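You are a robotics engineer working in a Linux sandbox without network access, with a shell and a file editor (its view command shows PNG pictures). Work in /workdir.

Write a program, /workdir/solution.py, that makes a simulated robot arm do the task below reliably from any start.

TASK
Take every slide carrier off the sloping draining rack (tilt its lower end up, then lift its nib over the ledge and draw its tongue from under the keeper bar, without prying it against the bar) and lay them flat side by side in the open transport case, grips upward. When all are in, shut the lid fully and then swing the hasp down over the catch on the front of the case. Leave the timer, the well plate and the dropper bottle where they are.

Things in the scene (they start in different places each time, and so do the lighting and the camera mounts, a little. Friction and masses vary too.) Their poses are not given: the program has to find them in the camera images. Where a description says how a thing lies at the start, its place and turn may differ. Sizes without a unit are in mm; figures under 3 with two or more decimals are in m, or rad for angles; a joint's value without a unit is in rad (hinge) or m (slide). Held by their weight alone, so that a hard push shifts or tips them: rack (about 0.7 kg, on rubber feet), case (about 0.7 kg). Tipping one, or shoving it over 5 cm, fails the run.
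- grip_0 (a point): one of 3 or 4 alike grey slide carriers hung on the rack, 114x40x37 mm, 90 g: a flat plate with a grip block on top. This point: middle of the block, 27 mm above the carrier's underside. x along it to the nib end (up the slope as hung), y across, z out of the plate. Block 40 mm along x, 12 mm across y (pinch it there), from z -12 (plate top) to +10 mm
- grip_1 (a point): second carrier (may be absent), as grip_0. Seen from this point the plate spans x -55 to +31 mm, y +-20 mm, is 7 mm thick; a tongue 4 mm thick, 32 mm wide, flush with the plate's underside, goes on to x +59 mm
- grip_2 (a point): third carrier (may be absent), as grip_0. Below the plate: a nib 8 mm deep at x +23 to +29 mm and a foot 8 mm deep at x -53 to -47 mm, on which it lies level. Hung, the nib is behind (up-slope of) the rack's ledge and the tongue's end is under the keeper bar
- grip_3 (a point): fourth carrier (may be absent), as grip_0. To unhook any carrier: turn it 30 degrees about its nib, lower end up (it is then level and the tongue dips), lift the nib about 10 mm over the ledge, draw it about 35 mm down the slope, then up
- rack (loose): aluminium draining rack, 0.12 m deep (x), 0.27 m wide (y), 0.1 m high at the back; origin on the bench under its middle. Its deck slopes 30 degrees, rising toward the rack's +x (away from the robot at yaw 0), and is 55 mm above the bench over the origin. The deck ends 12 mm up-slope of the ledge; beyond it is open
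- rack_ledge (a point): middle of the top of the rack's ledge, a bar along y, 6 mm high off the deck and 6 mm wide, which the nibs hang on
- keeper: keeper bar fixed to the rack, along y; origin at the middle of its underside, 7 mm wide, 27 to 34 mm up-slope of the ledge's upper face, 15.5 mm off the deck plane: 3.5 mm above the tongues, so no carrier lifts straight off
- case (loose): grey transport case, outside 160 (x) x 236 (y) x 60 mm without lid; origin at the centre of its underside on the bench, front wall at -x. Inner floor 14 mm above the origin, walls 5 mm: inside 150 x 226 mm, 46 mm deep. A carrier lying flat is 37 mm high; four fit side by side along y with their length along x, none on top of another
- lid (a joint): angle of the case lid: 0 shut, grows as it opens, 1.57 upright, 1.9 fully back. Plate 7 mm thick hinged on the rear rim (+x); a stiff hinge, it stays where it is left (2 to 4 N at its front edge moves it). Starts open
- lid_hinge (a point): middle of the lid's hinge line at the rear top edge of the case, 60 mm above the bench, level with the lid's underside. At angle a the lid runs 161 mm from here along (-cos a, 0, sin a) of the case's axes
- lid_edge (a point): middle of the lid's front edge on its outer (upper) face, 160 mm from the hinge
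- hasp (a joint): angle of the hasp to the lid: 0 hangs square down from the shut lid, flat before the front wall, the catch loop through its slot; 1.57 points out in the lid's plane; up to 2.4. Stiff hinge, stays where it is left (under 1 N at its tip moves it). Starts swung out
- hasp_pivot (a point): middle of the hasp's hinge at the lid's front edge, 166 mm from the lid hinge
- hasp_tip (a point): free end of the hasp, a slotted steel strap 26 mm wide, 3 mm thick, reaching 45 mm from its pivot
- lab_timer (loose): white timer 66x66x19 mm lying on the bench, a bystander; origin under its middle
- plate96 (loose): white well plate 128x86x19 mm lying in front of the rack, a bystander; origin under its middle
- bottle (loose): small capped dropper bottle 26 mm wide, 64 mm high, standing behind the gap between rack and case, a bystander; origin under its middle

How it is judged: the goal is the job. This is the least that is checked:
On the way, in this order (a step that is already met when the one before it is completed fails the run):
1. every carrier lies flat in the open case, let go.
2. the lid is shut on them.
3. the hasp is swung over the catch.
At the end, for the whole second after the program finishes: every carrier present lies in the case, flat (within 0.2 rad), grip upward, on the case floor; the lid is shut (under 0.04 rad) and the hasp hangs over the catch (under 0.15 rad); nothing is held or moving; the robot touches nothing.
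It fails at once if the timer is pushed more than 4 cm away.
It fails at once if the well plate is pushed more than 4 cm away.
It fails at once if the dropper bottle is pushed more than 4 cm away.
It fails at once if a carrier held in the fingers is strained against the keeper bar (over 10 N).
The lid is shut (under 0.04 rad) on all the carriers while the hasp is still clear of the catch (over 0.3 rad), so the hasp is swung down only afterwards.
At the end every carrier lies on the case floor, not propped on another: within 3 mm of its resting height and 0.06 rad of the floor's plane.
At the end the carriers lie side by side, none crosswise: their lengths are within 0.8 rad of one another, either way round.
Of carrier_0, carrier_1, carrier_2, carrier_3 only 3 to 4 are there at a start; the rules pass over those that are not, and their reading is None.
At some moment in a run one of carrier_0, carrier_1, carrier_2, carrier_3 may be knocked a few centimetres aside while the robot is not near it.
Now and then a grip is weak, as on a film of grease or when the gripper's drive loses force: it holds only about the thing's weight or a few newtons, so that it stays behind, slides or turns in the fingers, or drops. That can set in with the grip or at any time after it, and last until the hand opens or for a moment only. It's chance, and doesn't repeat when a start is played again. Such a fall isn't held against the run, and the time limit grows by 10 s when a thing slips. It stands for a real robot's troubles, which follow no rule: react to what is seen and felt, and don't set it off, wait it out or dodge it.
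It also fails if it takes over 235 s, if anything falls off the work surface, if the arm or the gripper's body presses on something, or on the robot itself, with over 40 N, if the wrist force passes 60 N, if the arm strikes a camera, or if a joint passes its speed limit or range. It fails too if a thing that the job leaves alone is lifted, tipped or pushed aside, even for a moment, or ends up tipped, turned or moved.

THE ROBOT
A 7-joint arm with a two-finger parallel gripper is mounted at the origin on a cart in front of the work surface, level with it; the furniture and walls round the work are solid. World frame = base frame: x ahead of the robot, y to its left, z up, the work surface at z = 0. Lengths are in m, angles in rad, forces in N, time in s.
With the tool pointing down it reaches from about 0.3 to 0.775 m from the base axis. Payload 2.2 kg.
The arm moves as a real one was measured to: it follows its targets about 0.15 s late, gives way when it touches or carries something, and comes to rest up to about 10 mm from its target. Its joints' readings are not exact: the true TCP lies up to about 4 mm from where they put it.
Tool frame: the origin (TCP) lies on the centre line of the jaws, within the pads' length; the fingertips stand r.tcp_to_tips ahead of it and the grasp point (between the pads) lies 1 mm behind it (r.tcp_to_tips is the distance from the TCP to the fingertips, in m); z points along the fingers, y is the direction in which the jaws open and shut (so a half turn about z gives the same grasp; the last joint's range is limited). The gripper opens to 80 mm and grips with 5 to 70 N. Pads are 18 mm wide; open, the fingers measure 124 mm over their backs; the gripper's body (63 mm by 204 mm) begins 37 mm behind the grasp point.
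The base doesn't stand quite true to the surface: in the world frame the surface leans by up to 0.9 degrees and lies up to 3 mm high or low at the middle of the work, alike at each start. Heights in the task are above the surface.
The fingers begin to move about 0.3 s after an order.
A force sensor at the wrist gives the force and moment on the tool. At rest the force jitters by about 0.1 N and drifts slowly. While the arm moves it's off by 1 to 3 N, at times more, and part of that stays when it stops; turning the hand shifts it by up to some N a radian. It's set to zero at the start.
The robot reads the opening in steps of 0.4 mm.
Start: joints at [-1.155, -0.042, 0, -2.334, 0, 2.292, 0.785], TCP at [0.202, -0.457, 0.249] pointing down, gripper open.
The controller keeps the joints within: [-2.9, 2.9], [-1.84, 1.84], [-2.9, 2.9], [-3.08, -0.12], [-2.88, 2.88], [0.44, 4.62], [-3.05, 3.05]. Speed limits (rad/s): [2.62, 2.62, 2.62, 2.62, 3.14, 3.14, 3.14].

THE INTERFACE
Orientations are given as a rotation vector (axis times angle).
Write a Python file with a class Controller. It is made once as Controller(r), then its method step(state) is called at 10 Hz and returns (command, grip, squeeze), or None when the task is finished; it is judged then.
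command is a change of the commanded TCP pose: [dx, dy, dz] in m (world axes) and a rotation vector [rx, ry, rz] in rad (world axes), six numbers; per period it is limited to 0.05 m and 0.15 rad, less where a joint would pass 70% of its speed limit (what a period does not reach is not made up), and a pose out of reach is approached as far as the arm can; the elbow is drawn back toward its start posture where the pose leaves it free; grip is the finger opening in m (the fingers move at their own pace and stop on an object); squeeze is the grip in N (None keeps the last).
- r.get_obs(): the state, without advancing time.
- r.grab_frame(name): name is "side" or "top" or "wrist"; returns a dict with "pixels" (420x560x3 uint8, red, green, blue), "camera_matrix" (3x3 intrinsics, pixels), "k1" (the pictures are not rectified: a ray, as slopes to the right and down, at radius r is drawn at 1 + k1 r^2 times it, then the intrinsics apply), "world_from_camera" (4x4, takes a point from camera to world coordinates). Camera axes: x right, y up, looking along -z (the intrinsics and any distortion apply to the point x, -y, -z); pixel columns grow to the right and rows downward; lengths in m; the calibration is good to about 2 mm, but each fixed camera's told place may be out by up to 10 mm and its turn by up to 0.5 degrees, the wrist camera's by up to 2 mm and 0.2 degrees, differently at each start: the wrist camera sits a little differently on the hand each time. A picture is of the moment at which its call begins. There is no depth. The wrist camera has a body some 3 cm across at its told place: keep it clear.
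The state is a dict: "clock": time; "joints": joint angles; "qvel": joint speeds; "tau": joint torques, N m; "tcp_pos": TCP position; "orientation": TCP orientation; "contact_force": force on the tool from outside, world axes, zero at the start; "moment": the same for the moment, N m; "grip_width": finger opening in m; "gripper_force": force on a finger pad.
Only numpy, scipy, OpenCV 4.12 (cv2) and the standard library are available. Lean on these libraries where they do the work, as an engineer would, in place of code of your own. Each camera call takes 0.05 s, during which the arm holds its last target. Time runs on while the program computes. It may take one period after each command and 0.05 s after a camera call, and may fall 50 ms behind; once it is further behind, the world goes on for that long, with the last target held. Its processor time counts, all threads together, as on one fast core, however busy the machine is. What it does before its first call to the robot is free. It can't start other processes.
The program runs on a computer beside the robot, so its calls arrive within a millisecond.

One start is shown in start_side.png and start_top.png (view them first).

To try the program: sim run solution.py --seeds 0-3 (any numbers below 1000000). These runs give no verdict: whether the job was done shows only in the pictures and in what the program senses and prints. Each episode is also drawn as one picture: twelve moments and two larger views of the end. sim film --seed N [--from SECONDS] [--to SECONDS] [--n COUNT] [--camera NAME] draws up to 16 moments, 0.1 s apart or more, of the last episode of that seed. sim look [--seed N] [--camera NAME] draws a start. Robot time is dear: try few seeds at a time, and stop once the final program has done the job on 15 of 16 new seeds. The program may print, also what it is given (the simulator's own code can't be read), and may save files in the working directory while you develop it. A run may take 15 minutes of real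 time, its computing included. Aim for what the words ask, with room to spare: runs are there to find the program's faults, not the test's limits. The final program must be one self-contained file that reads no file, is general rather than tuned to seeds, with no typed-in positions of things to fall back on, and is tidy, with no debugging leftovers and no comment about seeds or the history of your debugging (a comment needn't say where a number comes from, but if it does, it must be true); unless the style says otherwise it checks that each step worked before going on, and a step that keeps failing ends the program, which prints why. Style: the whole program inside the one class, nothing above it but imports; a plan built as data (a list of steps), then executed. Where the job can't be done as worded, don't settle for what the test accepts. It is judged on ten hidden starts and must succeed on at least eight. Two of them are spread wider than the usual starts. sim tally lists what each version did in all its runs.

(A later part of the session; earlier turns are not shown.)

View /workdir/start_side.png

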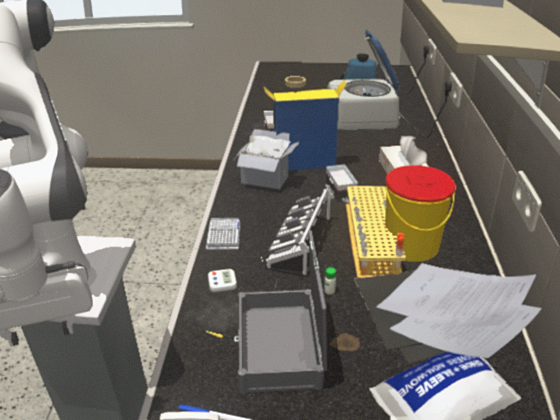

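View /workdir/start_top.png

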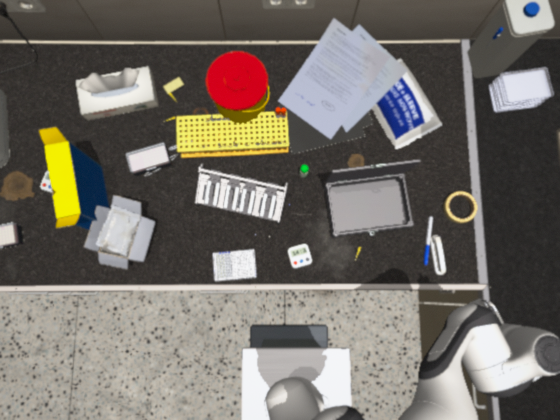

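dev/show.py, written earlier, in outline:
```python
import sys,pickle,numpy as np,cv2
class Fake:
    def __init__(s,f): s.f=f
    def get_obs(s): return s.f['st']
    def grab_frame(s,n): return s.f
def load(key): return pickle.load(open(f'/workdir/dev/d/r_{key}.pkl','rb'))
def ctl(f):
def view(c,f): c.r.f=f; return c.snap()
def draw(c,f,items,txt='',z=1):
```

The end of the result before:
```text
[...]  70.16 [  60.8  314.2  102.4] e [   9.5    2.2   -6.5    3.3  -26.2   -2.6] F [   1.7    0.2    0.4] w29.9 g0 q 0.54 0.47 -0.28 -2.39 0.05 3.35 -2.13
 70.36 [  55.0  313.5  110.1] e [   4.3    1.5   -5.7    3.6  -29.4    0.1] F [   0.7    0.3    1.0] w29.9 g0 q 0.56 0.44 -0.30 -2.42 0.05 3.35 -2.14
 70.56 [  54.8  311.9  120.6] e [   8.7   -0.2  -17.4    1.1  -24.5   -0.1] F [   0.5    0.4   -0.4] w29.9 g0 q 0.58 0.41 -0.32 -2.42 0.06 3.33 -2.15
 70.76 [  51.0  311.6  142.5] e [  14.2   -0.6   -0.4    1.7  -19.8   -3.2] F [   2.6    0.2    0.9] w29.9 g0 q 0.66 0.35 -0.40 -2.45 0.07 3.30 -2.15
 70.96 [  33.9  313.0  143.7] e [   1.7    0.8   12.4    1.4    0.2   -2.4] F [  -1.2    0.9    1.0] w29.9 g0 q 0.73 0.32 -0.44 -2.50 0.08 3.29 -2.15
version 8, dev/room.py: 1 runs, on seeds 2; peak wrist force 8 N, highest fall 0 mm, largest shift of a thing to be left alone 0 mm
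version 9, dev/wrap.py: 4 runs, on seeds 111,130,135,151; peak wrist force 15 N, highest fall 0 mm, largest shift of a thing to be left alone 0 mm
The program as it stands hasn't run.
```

```bash
cd /workdir/dev; cat > t_front.py <<'E'
import sys
from show import *
ims=[]
for key in sys.argv[1:]:
    fr,log,fits,notes=load(key); c=ctl(fr[0])
    for i in (len(fr)-2,len(fr)-1):
        f=[x[1:] for x in fits if x[0][-1]==i]
        keep=[x for x in f if x[0]=='lid_outer'][-1:]+[x for x in f if x[0]=='hasp_model']
        ims.append(draw(c,fr[i],keep,f'{key} {i}'))
sheet(ims,2)
E
python3 t_front.py 7919 9054
```

View /workdir/m.png

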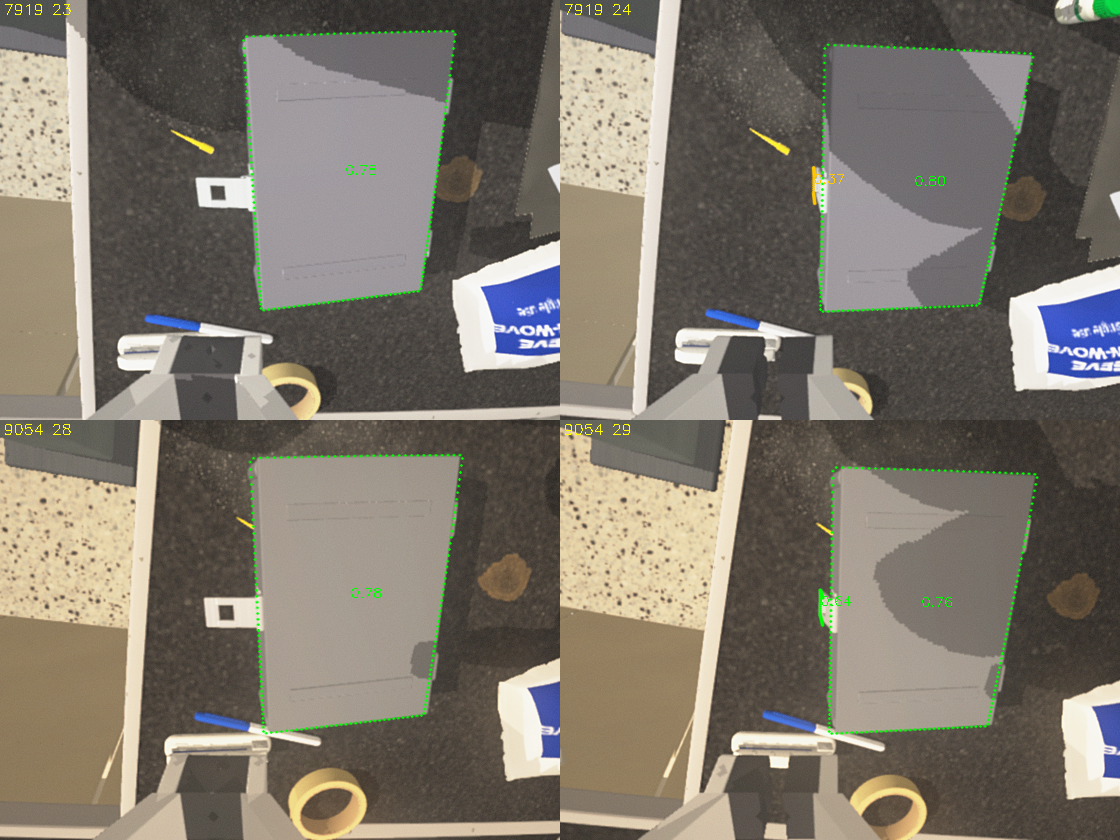

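```bash
cd /workdir/dev; ls -t d/r_*.pkl | head -30; cat > t_front2.py <<'E'
import sys,glob,os
from show import *
from types import SimpleNamespace as NS
ims=[]
for p in sorted(glob.glob('d/r_*.pkl'),key=os.path.getmtime)[::-1]:
    key=p[4:-4]
    try: fr,log,fits,notes=load(key)
    except Exception: continue
    ids=sorted({x[0][-1] for x in fits if x[1]=='lid_outer'})
    if len(ids)!=2 or 'know' not in fr[0]: continue
    c=ctl(fr[0]); rect=c.rectangle
    three=rect(-162,2,-120,120,7,5,sides=(0,1,2))
    foot=rect(-160,0,-105,105,-60,5,sides=(3,)); foot=foot[abs(foot[:,1])>.02]
    front=rect(-162,2,-120,120,7,5,'any',sides=(3,))
    V={'old':c.lid_outer,'foot':NS(solids=[],edges=np.vstack([three,foot])),'footh':NS(solids=[c.lid_solid],edges=np.vstack([three,foot]))}
    for n,m in V.items():
        c=ctl(fr[ids[0]]); out=''; c0=c.case
        for i in ids:
            v=view(c,fr[i]); cs=c.case
            lid=c.refit(v,m,c.case@c.lid_frame(0),'lid')
            sc,lid=c.fit([v],m,lid,(0.005,0.005,0.002,0.003,0.05,0.02),(10,5,2))
            c.lid=np.arcsin(-c.within(c.case,lid)[2,0]); c.case=lid@np.linalg.inv(c.lid_frame(c.lid))
            out+=f' | {sc:.2f} lid {c.lid:6.3f} '+' '.join(f'{x:5.1f}' for x in c.change(cs,c.case)*1e3)
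        a,s=c.hinge_angle([v],c.hasp_model,lambda a:lid@c.hasp_frame(a),np.arange(-.04,2.5,.02))
        print(key,f'{n:5}',out,f'hasp {a:.2f} {s:.2f}')
E
python3 t_front2.py
```

```text
d/r_4542.pkl
d/r_9054.pkl
d/r_5092.pkl
d/r_7919.pkl
d/r_6951.pkl
d/r_887.pkl
d/r_7766.pkl
d/r_2283.pkl
d/r_8703.pkl
d/r_534.pkl
d/r_9421.pkl
d/r_783.pkl
d/r_9057.pkl
d/r_6015.pkl
d/r_7234.pkl
d/r_7373.pkl
d/r_6a.pkl
d/r_36537.pkl
4542 old    | 0.79 lid -0.007   0.9  -0.5  -1.4   0.5  -0.0  36.6 | 0.79 lid -0.005  -0.7   0.2  -1.4   0.5   0.0  -0.7 hasp 0.08 0.80
4542 foot   | 0.86 lid -0.010   4.8  -1.9  -4.3 -26.7  -0.4  34.9 | 0.81 lid -0.004   1.9  -0.6  -3.3 -17.1  -0.6  -3.4 hasp 0.02 0.64
4542 footh  | 0.86 lid -0.010   4.8  -1.9  -4.3 -26.7  -0.4  34.9 | 0.81 lid -0.004   1.9  -0.6  -3.3 -17.1  -0.6  -3.4 hasp 0.02 0.64
9054 old    | 0.78 lid -0.013  -1.9   2.6   3.2   9.1   0.2  38.5 | 0.76 lid -0.020  -2.2   0.4  -0.0   8.8   1.8   3.2 hasp 0.02 0.64
9054 foot   | 0.80 lid  0.004   2.8   1.8  -2.1 -27.7  -7.0  35.2 | 0.80 lid  0.006  -0.7   0.2  -1.5  -0.7  -0.1  -0.5 hasp 0.12 0.93
9054 footh  | 0.80 lid  0.004   2.8   1.8  -2.1 -27.7  -7.0  35.2 | 0.80 lid  0.006  -0.7   0.2  -1.5  -0.7  -0.1  -0.5 hasp 0.12 0.93
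5092 old    | 0.78 lid -0.004  -2.8   1.4  -1.6   3.3   0.0  45.4 | 0.81 lid -0.002  -0.9  -0.2  -1.5   0.2  -0.0   0.2 hasp -0.04 0.80
5092 foot   | 0.85 lid -0.005  -0.2   0.2  -3.7 -17.4   0.5  43.7 | 0.84 lid -0.004   1.8  -1.2  -3.2 -17.4   0.0  -1.6 hasp -0.02 0.76
5092 footh  | 0.85 lid -0.005  -0.2   0.2  -3.7 -17.4   0.5  43.7 | 0.84 lid -0.004   1.8  -1.2  -3.2 -17.4   0.0  -1.6 hasp -0.02 0.76
7919 old    | 0.78 lid -0.014  -4.1   3.0   0.9   7.0   1.3  48.4 | 0.80 lid -0.039  -4.9   0.7   4.0  25.7   5.4  10.7 hasp 0.00 0.37
7919 foot   | 0.82 lid -0.004  -2.7   2.8  -1.0  -1.5  -0.3  45.4 | 0.85 lid -0.006  -1.6   0.2  -0.3   5.8   1.2   2.9 hasp 0.02 0.78
7919 footh  | 0.82 lid -0.004  -2.7   2.8  -1.0  -1.5  -0.3  45.4 | 0.85 lid -0.006  -1.6   0.2  -0.3   5.8   1.2   2.9 hasp 0.02 0.78
7766 old    | 0.77 lid -0.001  -1.4  -0.2  -1.4   0.1  -0.1  34.3 | 0.77 lid  0.001  -0.6  -0.2  -1.4  -0.5   0.1  -0.9 hasp -0.04 0.84
7766 foot   | 0.82 lid -0.006   2.2  -1.4  -2.5 -11.7   1.6  33.6 | 0.74 lid -0.004   0.9  -1.1  -2.6 -12.9   1.7  -0.8 hasp -0.02 0.70
7766 footh  | 0.82 lid -0.006   2.2  -1.4  -2.5 -11.7   1.6  33.6 | 0.74 lid -0.004   0.9  -1.1  -2.6 -12.9   1.7  -0.8 hasp -0.02 0.70
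9057 old    | 0.84 lid -0.004   4.5  -0.5  -1.1   1.2   0.2  56.0 | 0.84 lid -0.003  -0.7   0.4  -1.2   1.0   0.2  -3.9 hasp 0.08 0.87
9057 foot   | 0.82 lid -0.008   9.0  -0.5  -2.7 -14.1  -2.6  55.4 | 0.78 lid -0.008   0.9   0.2  -2.1 -11.6  -2.5  -4.3 hasp 0.24 0.64
9057 footh  | 0.82 lid -0.008   9.0  -0.5  -2.7 -14.1  -2.6  55.4 | 0.78 lid -0.008   0.9   0.2  -2.1 -11.6  -2.5  -4.3 hasp 0.24 0.64
6015 old    | 0.79 lid  0.001  -0.1   1.3  -1.6  -3.4  -0.1  30.5 | 0.79 lid -0.002   1.0  -1.1   0.3  -2.3   0.0  -3.0 hasp -0.04 0.78
6015 foot   | 0.85 lid -0.004   3.7   0.6  -2.6 -15.7   0.3  30.4 | 0.85 lid -0.011   1.3  -2.0  -1.0 -20.3   0.3  -1.4 hasp 0.12 0.67
6015 footh  | 0.85 lid -0.004   3.7   0.6  -2.6 -15.7   0.3  30.4 | 0.85 lid -0.011   1.3  -2.0  -1.0 -20.3   0.3  -1.4 hasp 0.12 0.67
7234 old    | 0.80 lid  0.002  -0.4   0.4  -1.7  -3.3  -0.5  43.1 | 0.81 lid  0.002  -0.9   0.2  -1.0   0.9   0.2  -0.3 hasp 0.04 0.78
7234 foot   | 0.84 lid -0.004   3.4  -0.4  -4.0 -28.1  -4.1  45.1 | 0.76 lid  0.004   2.5   0.1  -2.6  -9.9  -1.7  -4.3 hasp 0.22 0.54
7234 footh  | 0.84 lid -0.004   3.4  -0.4  -4.0 -28.1  -4.1  45.1 | 0.76 lid  0.004   2.5   0.1  -2.6  -9.9  -1.7  -4.3 hasp 0.22 0.54
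7373 old    | 0.79 lid  0.002   0.3   1.0  -1.7  -1.1   0.0  36.3 | 0.81 lid  0.003  -0.6   0.3  -1.3   0.9  -0.0  -0.2 hasp 0.02 0.73
7373 foot   | 0.83 lid -0.003   4.2   0.1  -2.9 -15.1   0.6  36.1 | 0.73 lid  0.000   2.3  -0.8  -3.2 -17.6   0.4   0.1 hasp 0.02 0.69
7373 footh  | 0.83 lid -0.003   4.2   0.1  -2.9 -15.1   0.6  36.1 | 0.73 lid  0.000   2.3  -0.8  -3.2 -17.6   0.4   0.1 hasp 0.02 0.69
6a old    | 0.90 lid -0.002  -3.1   2.0   1.4  -0.7  -0.2  85.6 | 0.89 lid  0.003  -0.4   0.6  -0.6   1.6  -0.1   2.2 hasp 0.04 0.64
6a foot   | 0.90 lid -0.003   5.9  -1.1  -1.3  -1.0  -0.2  86.2 | 0.91 lid  0.003   4.4  -0.2  -1.4   1.3  -0.1   1.7 hasp 0.36 0.44
6a footh  | 0.90 lid -0.003   5.9  -1.1  -1.3  -1.0  -0.2  86.2 | 0.91 lid  0.003   4.4  -0.2  -1.4   1.3  -0.1   1.7 hasp 0.36 0.44
36537 old    | 0.90 lid -0.002  -3.1   2.0   1.4  -0.7  -0.2  85.6 | 0.89 lid  0.003  -0.4   0.6  -0.6   1.6  -0.1   2.2 hasp 0.04 0.64
36537 foot   | 0.90 lid -0.003   5.9  -1.1  -1.3  -1.0  -0.2  86.2 | 0.91 lid  0.003   4.4  -0.2  -1.4   1.3  -0.1   1.7 hasp 0.36 0.44
36537 footh  | 0.90 lid -0.003   5.9  -1.1  -1.3  -1.0  -0.2  86.2 | 0.91 lid  0.003   4.4  -0.2  -1.4   1.3  -0.1   1.7 hasp 0.36 0.44
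```

```bash
cd /workdir/dev; cat > t_hasp.py <<'E'
from show import *
for key in '4542 9054 5092 7919 7766 9057 6015 7234 7373'.split():
    fr,log,fits,notes=load(key); c=ctl(fr[-1])
    t,n=[x for x in notes if x[1].startswith('touch')][-1]
    g=c.within(c.case,c.hasp_push(0))[:3,3]*1e3
    print(key,n,g)
    L=[l for l in log if t-2.2<l[0]['clock']<t+.1]
    print('   x',' '.join(f"{c.within(c.case,c.pose(*l[0]['tcp_pos'],*l[0]['orientation']))[0,3]*1e3:6.1f}" for l in L))
    print('   F',' '.join(f"{np.dot(l[0]['contact_force'],c.case[:3,0]):6.1f}" for l in L))
E
python3 t_hasp.py; python3 - <<'E'
import sys; sys.path.insert(0,'/workdir/dev')
from show import *
ims=[]
for key in '4542 9054 5092 7919 7766 9057 6015 7234 7373'.split():
    fr,log,fits,notes=load(key); c=ctl(fr[-1]); f=[x for x in fits if x[1]=='hasp_model'][-1]
    v=view(c,fr[-1]); p=c.project(v,f[3][:3,3]).astype(int)
    im=fr[-1]['pixels'][p[1]-35:p[1]+35,p[0]-35:p[0]+25,::-1]; ims.append(cv2.resize(im,None,fx=4,fy=4,interpolation=cv2.INTER_CUBIC))
sheet(ims,5)
E
```

View /workdir/m.png

```text
4542 touch True [-103.577   -0.612   31.689] [-99.234  -0.     27.521]
   x -104.1 -103.5 -103.5 -103.6 -103.6 -103.7 -104.0 -104.5 -105.1 -105.7 -106.3 -106.7 -106.9 -106.9 -107.0 -106.8 -106.4 -105.6 -104.6 -103.6 -103.5 -103.6
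   F    0.7    0.1    0.3    0.3    0.5    1.7    1.6    1.7    2.1    2.0    2.8    2.8    2.9    2.8    2.6    1.5    1.5    1.1    0.5    0.7    1.0    1.5
9054 touch False [-96.506   0.339  29.89 ] [-99.234   0.     27.521]
   x -105.7 -107.7 -108.7 -108.6 -108.1 -107.6 -107.4 -106.8 -105.8 -104.5 -103.5 -102.6 -102.0 -101.4 -100.7 -100.0  -99.1  -98.1  -97.5  -97.2  -96.8  -96.5
   F   -0.3   -0.5    0.2   -0.4   -0.4    0.3   -0.5   -0.5   -0.3   -0.0    0.2   -0.6   -0.4   -0.9   -1.0   -0.5   -0.6   -1.0   -0.9   -0.8   -1.0   -1.1
5092 touch True [-100.262    0.766   29.548] [-99.234  -0.     27.521]
   x -106.1 -105.6 -105.3 -105.4 -105.5 -105.9 -106.6 -107.2 -107.5 -107.5 -107.4 -107.1 -106.4 -105.3 -104.3 -103.1 -101.9 -100.6 -100.3 -100.1 -100.2 -100.3
   F   -0.6   -1.1   -0.7   -0.3   -0.3   -0.4   -0.3   -0.1    0.0    0.0   -0.1   -0.0   -0.3   -0.9   -0.6   -0.9   -1.0   -1.2   -3.2   -4.1   -3.6   -3.2
7919 touch True [-98.042   0.504  28.848] [-99.234  -0.     27.521]
   x -105.7 -109.1 -109.6 -108.5 -107.6 -107.3 -107.1 -107.2 -107.5 -107.6 -107.2 -106.1 -104.5 -103.4 -102.3 -101.1  -99.8  -98.5  -98.0  -97.9  -98.0  -98.0
   F    0.1   -0.5   -0.4   -0.3    0.0   -0.1   -0.2    0.0   -0.1    0.4   -0.3   -0.2   -0.3   -0.7   -0.7   -1.2   -0.9   -1.3   -3.3   -4.0   -3.3   -3.2
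7766 touch True [-101.457   -0.258   26.658] [-99.234   0.     27.521]
   x -121.4 -119.4 -116.9 -113.6 -110.4 -107.7 -106.1 -105.5 -105.6 -107.1 -107.9 -108.2 -108.0 -106.6 -104.5 -103.2 -102.0 -101.2 -101.1 -101.0 -101.2 -101.5
   F    0.8   -0.6   -0.4   -0.4    0.4    0.8    0.0    0.3   -0.1   -1.1   -0.9   -0.5   -0.6   -0.4   -0.7   -1.1   -0.6   -2.4   -3.1   -3.2   -1.9   -0.7
9057 touch True [-99.188  -0.712  29.227] [-99.234   0.     27.521]
   x -103.7 -103.4 -103.6 -103.8 -104.2 -105.3 -106.7 -107.9 -108.2 -107.9 -107.6 -107.4 -106.7 -105.7 -104.5 -103.1 -101.7 -100.2  -99.1  -99.1  -99.2  -99.2
   F   -1.5   -1.4   -0.6   -0.1   -0.0    0.3   -0.4   -0.9   -1.1   -1.2   -1.5   -1.0   -1.3   -1.2   -1.4   -1.7   -1.3   -1.8   -4.2   -4.0   -2.9   -2.9
6015 touch True [-97.503  -0.406  28.249] [-99.234  -0.     27.521]
   x -102.7 -102.8 -103.5 -104.9 -106.7 -107.8 -108.2 -107.8 -107.3 -107.2 -107.0 -105.9 -104.5 -102.9 -101.5 -100.2  -99.0  -97.9  -97.5  -97.4  -97.5  -97.5
   F    1.6    2.0    2.5    2.5    2.2    2.0    2.0    1.4    1.8    0.9    1.1    1.5    1.3    0.9    1.0    0.9    1.4    1.3   -1.0   -1.8   -1.1   -1.4
7234 touch True [-97.833  -0.375  28.156] [-99.234  -0.     27.521]
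   x -103.4 -102.8 -103.1 -103.7 -104.8 -106.2 -107.5 -108.5 -108.3 -107.7 -107.0 -106.5 -105.7 -104.6 -103.3 -102.1 -100.8  -99.5  -98.1  -97.8  -97.7  -97.8  -97.8
   F   -1.7   -1.3   -0.2   -0.4   -0.4   -0.4   -1.0   -1.5   -1.2   -1.1   -1.0   -1.6   -1.7   -1.7   -2.0   -2.2   -1.7   -1.6   -2.2   -4.2   -5.4   -3.0   -3.4
7373 touch True [-97.916  -0.859  26.96 ] [-99.234   0.     27.521]
   x -125.9 -124.7 -122.9 -120.6 -118.4 -115.6 -112.3 -109.7 -107.7 -106.3 -105.4 -104.7 -103.8 -102.8 -101.7 -100.7  -99.8  -99.0  -98.3  -98.0  -97.9  -97.9  -97.9
   F   -1.9   -1.5   -2.7   -1.2   -1.5   -1.9   -2.1   -2.0   -1.8   -2.1   -2.2   -1.8   -2.0   -1.5   -1.4   -1.9   -1.6   -1.3   -1.9   -4.2   -4.0   -2.9   -3.2
```

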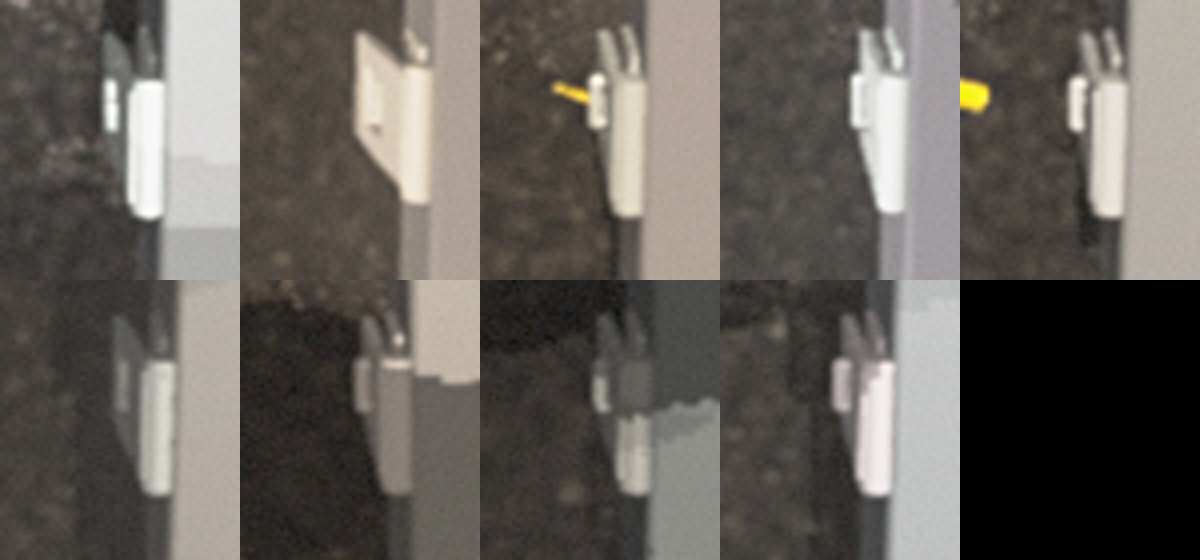

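```bash
cd /workdir/dev; python3 - <<'E'
s=open('t_front2.py').read()
s=s.replace("V={'old':c.lid_outer,'foot':NS(solids=[],edges=np.vstack([three,foot])),'footh':NS(solids=[c.lid_solid],edges=np.vstack([three,foot]))}","V={'old':c.lid_outer,'three':NS(solids=[],edges=three)}")
s=s.replace("if len(ids)!=2","if key in('6a','36537') or len(ids)!=2")
open('t_front2.py','w').write(s)
E
python3 t_front2.py
```

```text
4542 old    | 0.79 lid -0.007   0.9  -0.5  -1.4   0.5  -0.0  36.6 | 0.79 lid -0.005  -0.7   0.2  -1.4   0.5   0.0  -0.7 hasp 0.08 0.80
4542 three  | 0.80 lid -0.009   0.9  -0.6  -1.4  -1.0  -0.0  36.0 | 0.80 lid -0.007  -0.7   0.2  -1.4   1.3   0.0  -0.3 hasp 0.08 0.80
9054 old    | 0.78 lid -0.013  -1.9   2.6   3.2   9.1   0.2  38.5 | 0.76 lid -0.020  -2.2   0.4  -0.0   8.8   1.8   3.2 hasp 0.02 0.64
9054 three  | 0.78 lid  0.004   2.3   2.0  -1.5 -23.2  -6.3  37.9 | 0.79 lid  0.006   0.2   0.1  -2.5  -7.2  -1.5  -3.8 hasp 0.12 0.93
5092 old    | 0.78 lid -0.004  -2.8   1.4  -1.6   3.3   0.0  45.4 | 0.81 lid -0.002  -0.9  -0.2  -1.5   0.2  -0.0   0.2 hasp -0.04 0.80
5092 three  | 0.81 lid -0.007  -3.0   1.4  -1.2   3.3   0.0  45.7 | 0.84 lid -0.005  -1.0  -0.1  -1.4   0.9  -0.0  -0.3 hasp -0.04 0.77
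7919 old    | 0.78 lid -0.014  -4.1   3.0   0.9   7.0   1.3  48.4 | 0.80 lid -0.039  -4.9   0.7   4.0  25.7   5.4  10.7 hasp 0.00 0.37
7919 three  | 0.85 lid -0.006  -3.0   2.9  -0.6   1.3   0.3  47.4 | 0.86 lid -0.005  -0.5  -0.0  -1.5  -1.2  -0.3  -0.6 hasp 0.02 0.81
7766 old    | 0.77 lid -0.001  -1.4  -0.2  -1.4   0.1  -0.1  34.3 | 0.77 lid  0.001  -0.6  -0.2  -1.4  -0.5   0.1  -0.9 hasp -0.04 0.84
7766 three  | 0.79 lid -0.004  -1.7  -0.1  -0.9   1.5  -0.3  35.7 | 0.79 lid -0.004  -0.9  -0.1  -1.0   1.9  -0.2  -0.0 hasp -0.04 0.84
9057 old    | 0.84 lid -0.004   4.5  -0.5  -1.1   1.2   0.2  56.0 | 0.84 lid -0.003  -0.7   0.4  -1.2   1.0   0.2  -3.9 hasp 0.08 0.87
9057 three  | 0.82 lid -0.008   4.1  -0.4  -0.5   3.0   0.6  57.3 | 0.83 lid -0.007  -0.7   0.4  -1.1   1.5   0.3  -3.7 hasp 0.08 0.87
6015 old    | 0.79 lid  0.001  -0.1   1.3  -1.6  -3.4  -0.1  30.5 | 0.79 lid -0.002   1.0  -1.1   0.3  -2.3   0.0  -3.0 hasp -0.04 0.78
6015 three  | 0.80 lid -0.004  -0.7   1.6  -0.7   0.5  -0.2  32.9 | 0.80 lid -0.007   1.0  -1.2   0.3  -2.9   0.1  -3.1 hasp -0.04 0.80
7234 old    | 0.80 lid  0.002  -0.4   0.4  -1.7  -3.3  -0.5  43.1 | 0.81 lid  0.002  -0.9   0.2  -1.0   0.9   0.2  -0.3 hasp 0.04 0.78
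7234 three  | 0.81 lid -0.001  -0.8   0.5  -1.2  -0.5  -0.1  45.6 | 0.83 lid -0.001  -0.9   0.2  -1.0   1.8   0.3  -0.5 hasp 0.04 0.76
7373 old    | 0.79 lid  0.002   0.3   1.0  -1.7  -1.1   0.0  36.3 | 0.81 lid  0.003  -0.6   0.3  -1.3   0.9  -0.0  -0.2 hasp 0.02 0.73
7373 three  | 0.80 lid -0.002  -0.2   1.2  -1.0   2.3  -0.1  38.3 | 0.84 lid -0.001  -0.6   0.3  -1.3   1.5  -0.0   0.3 hasp -0.04 0.66
```

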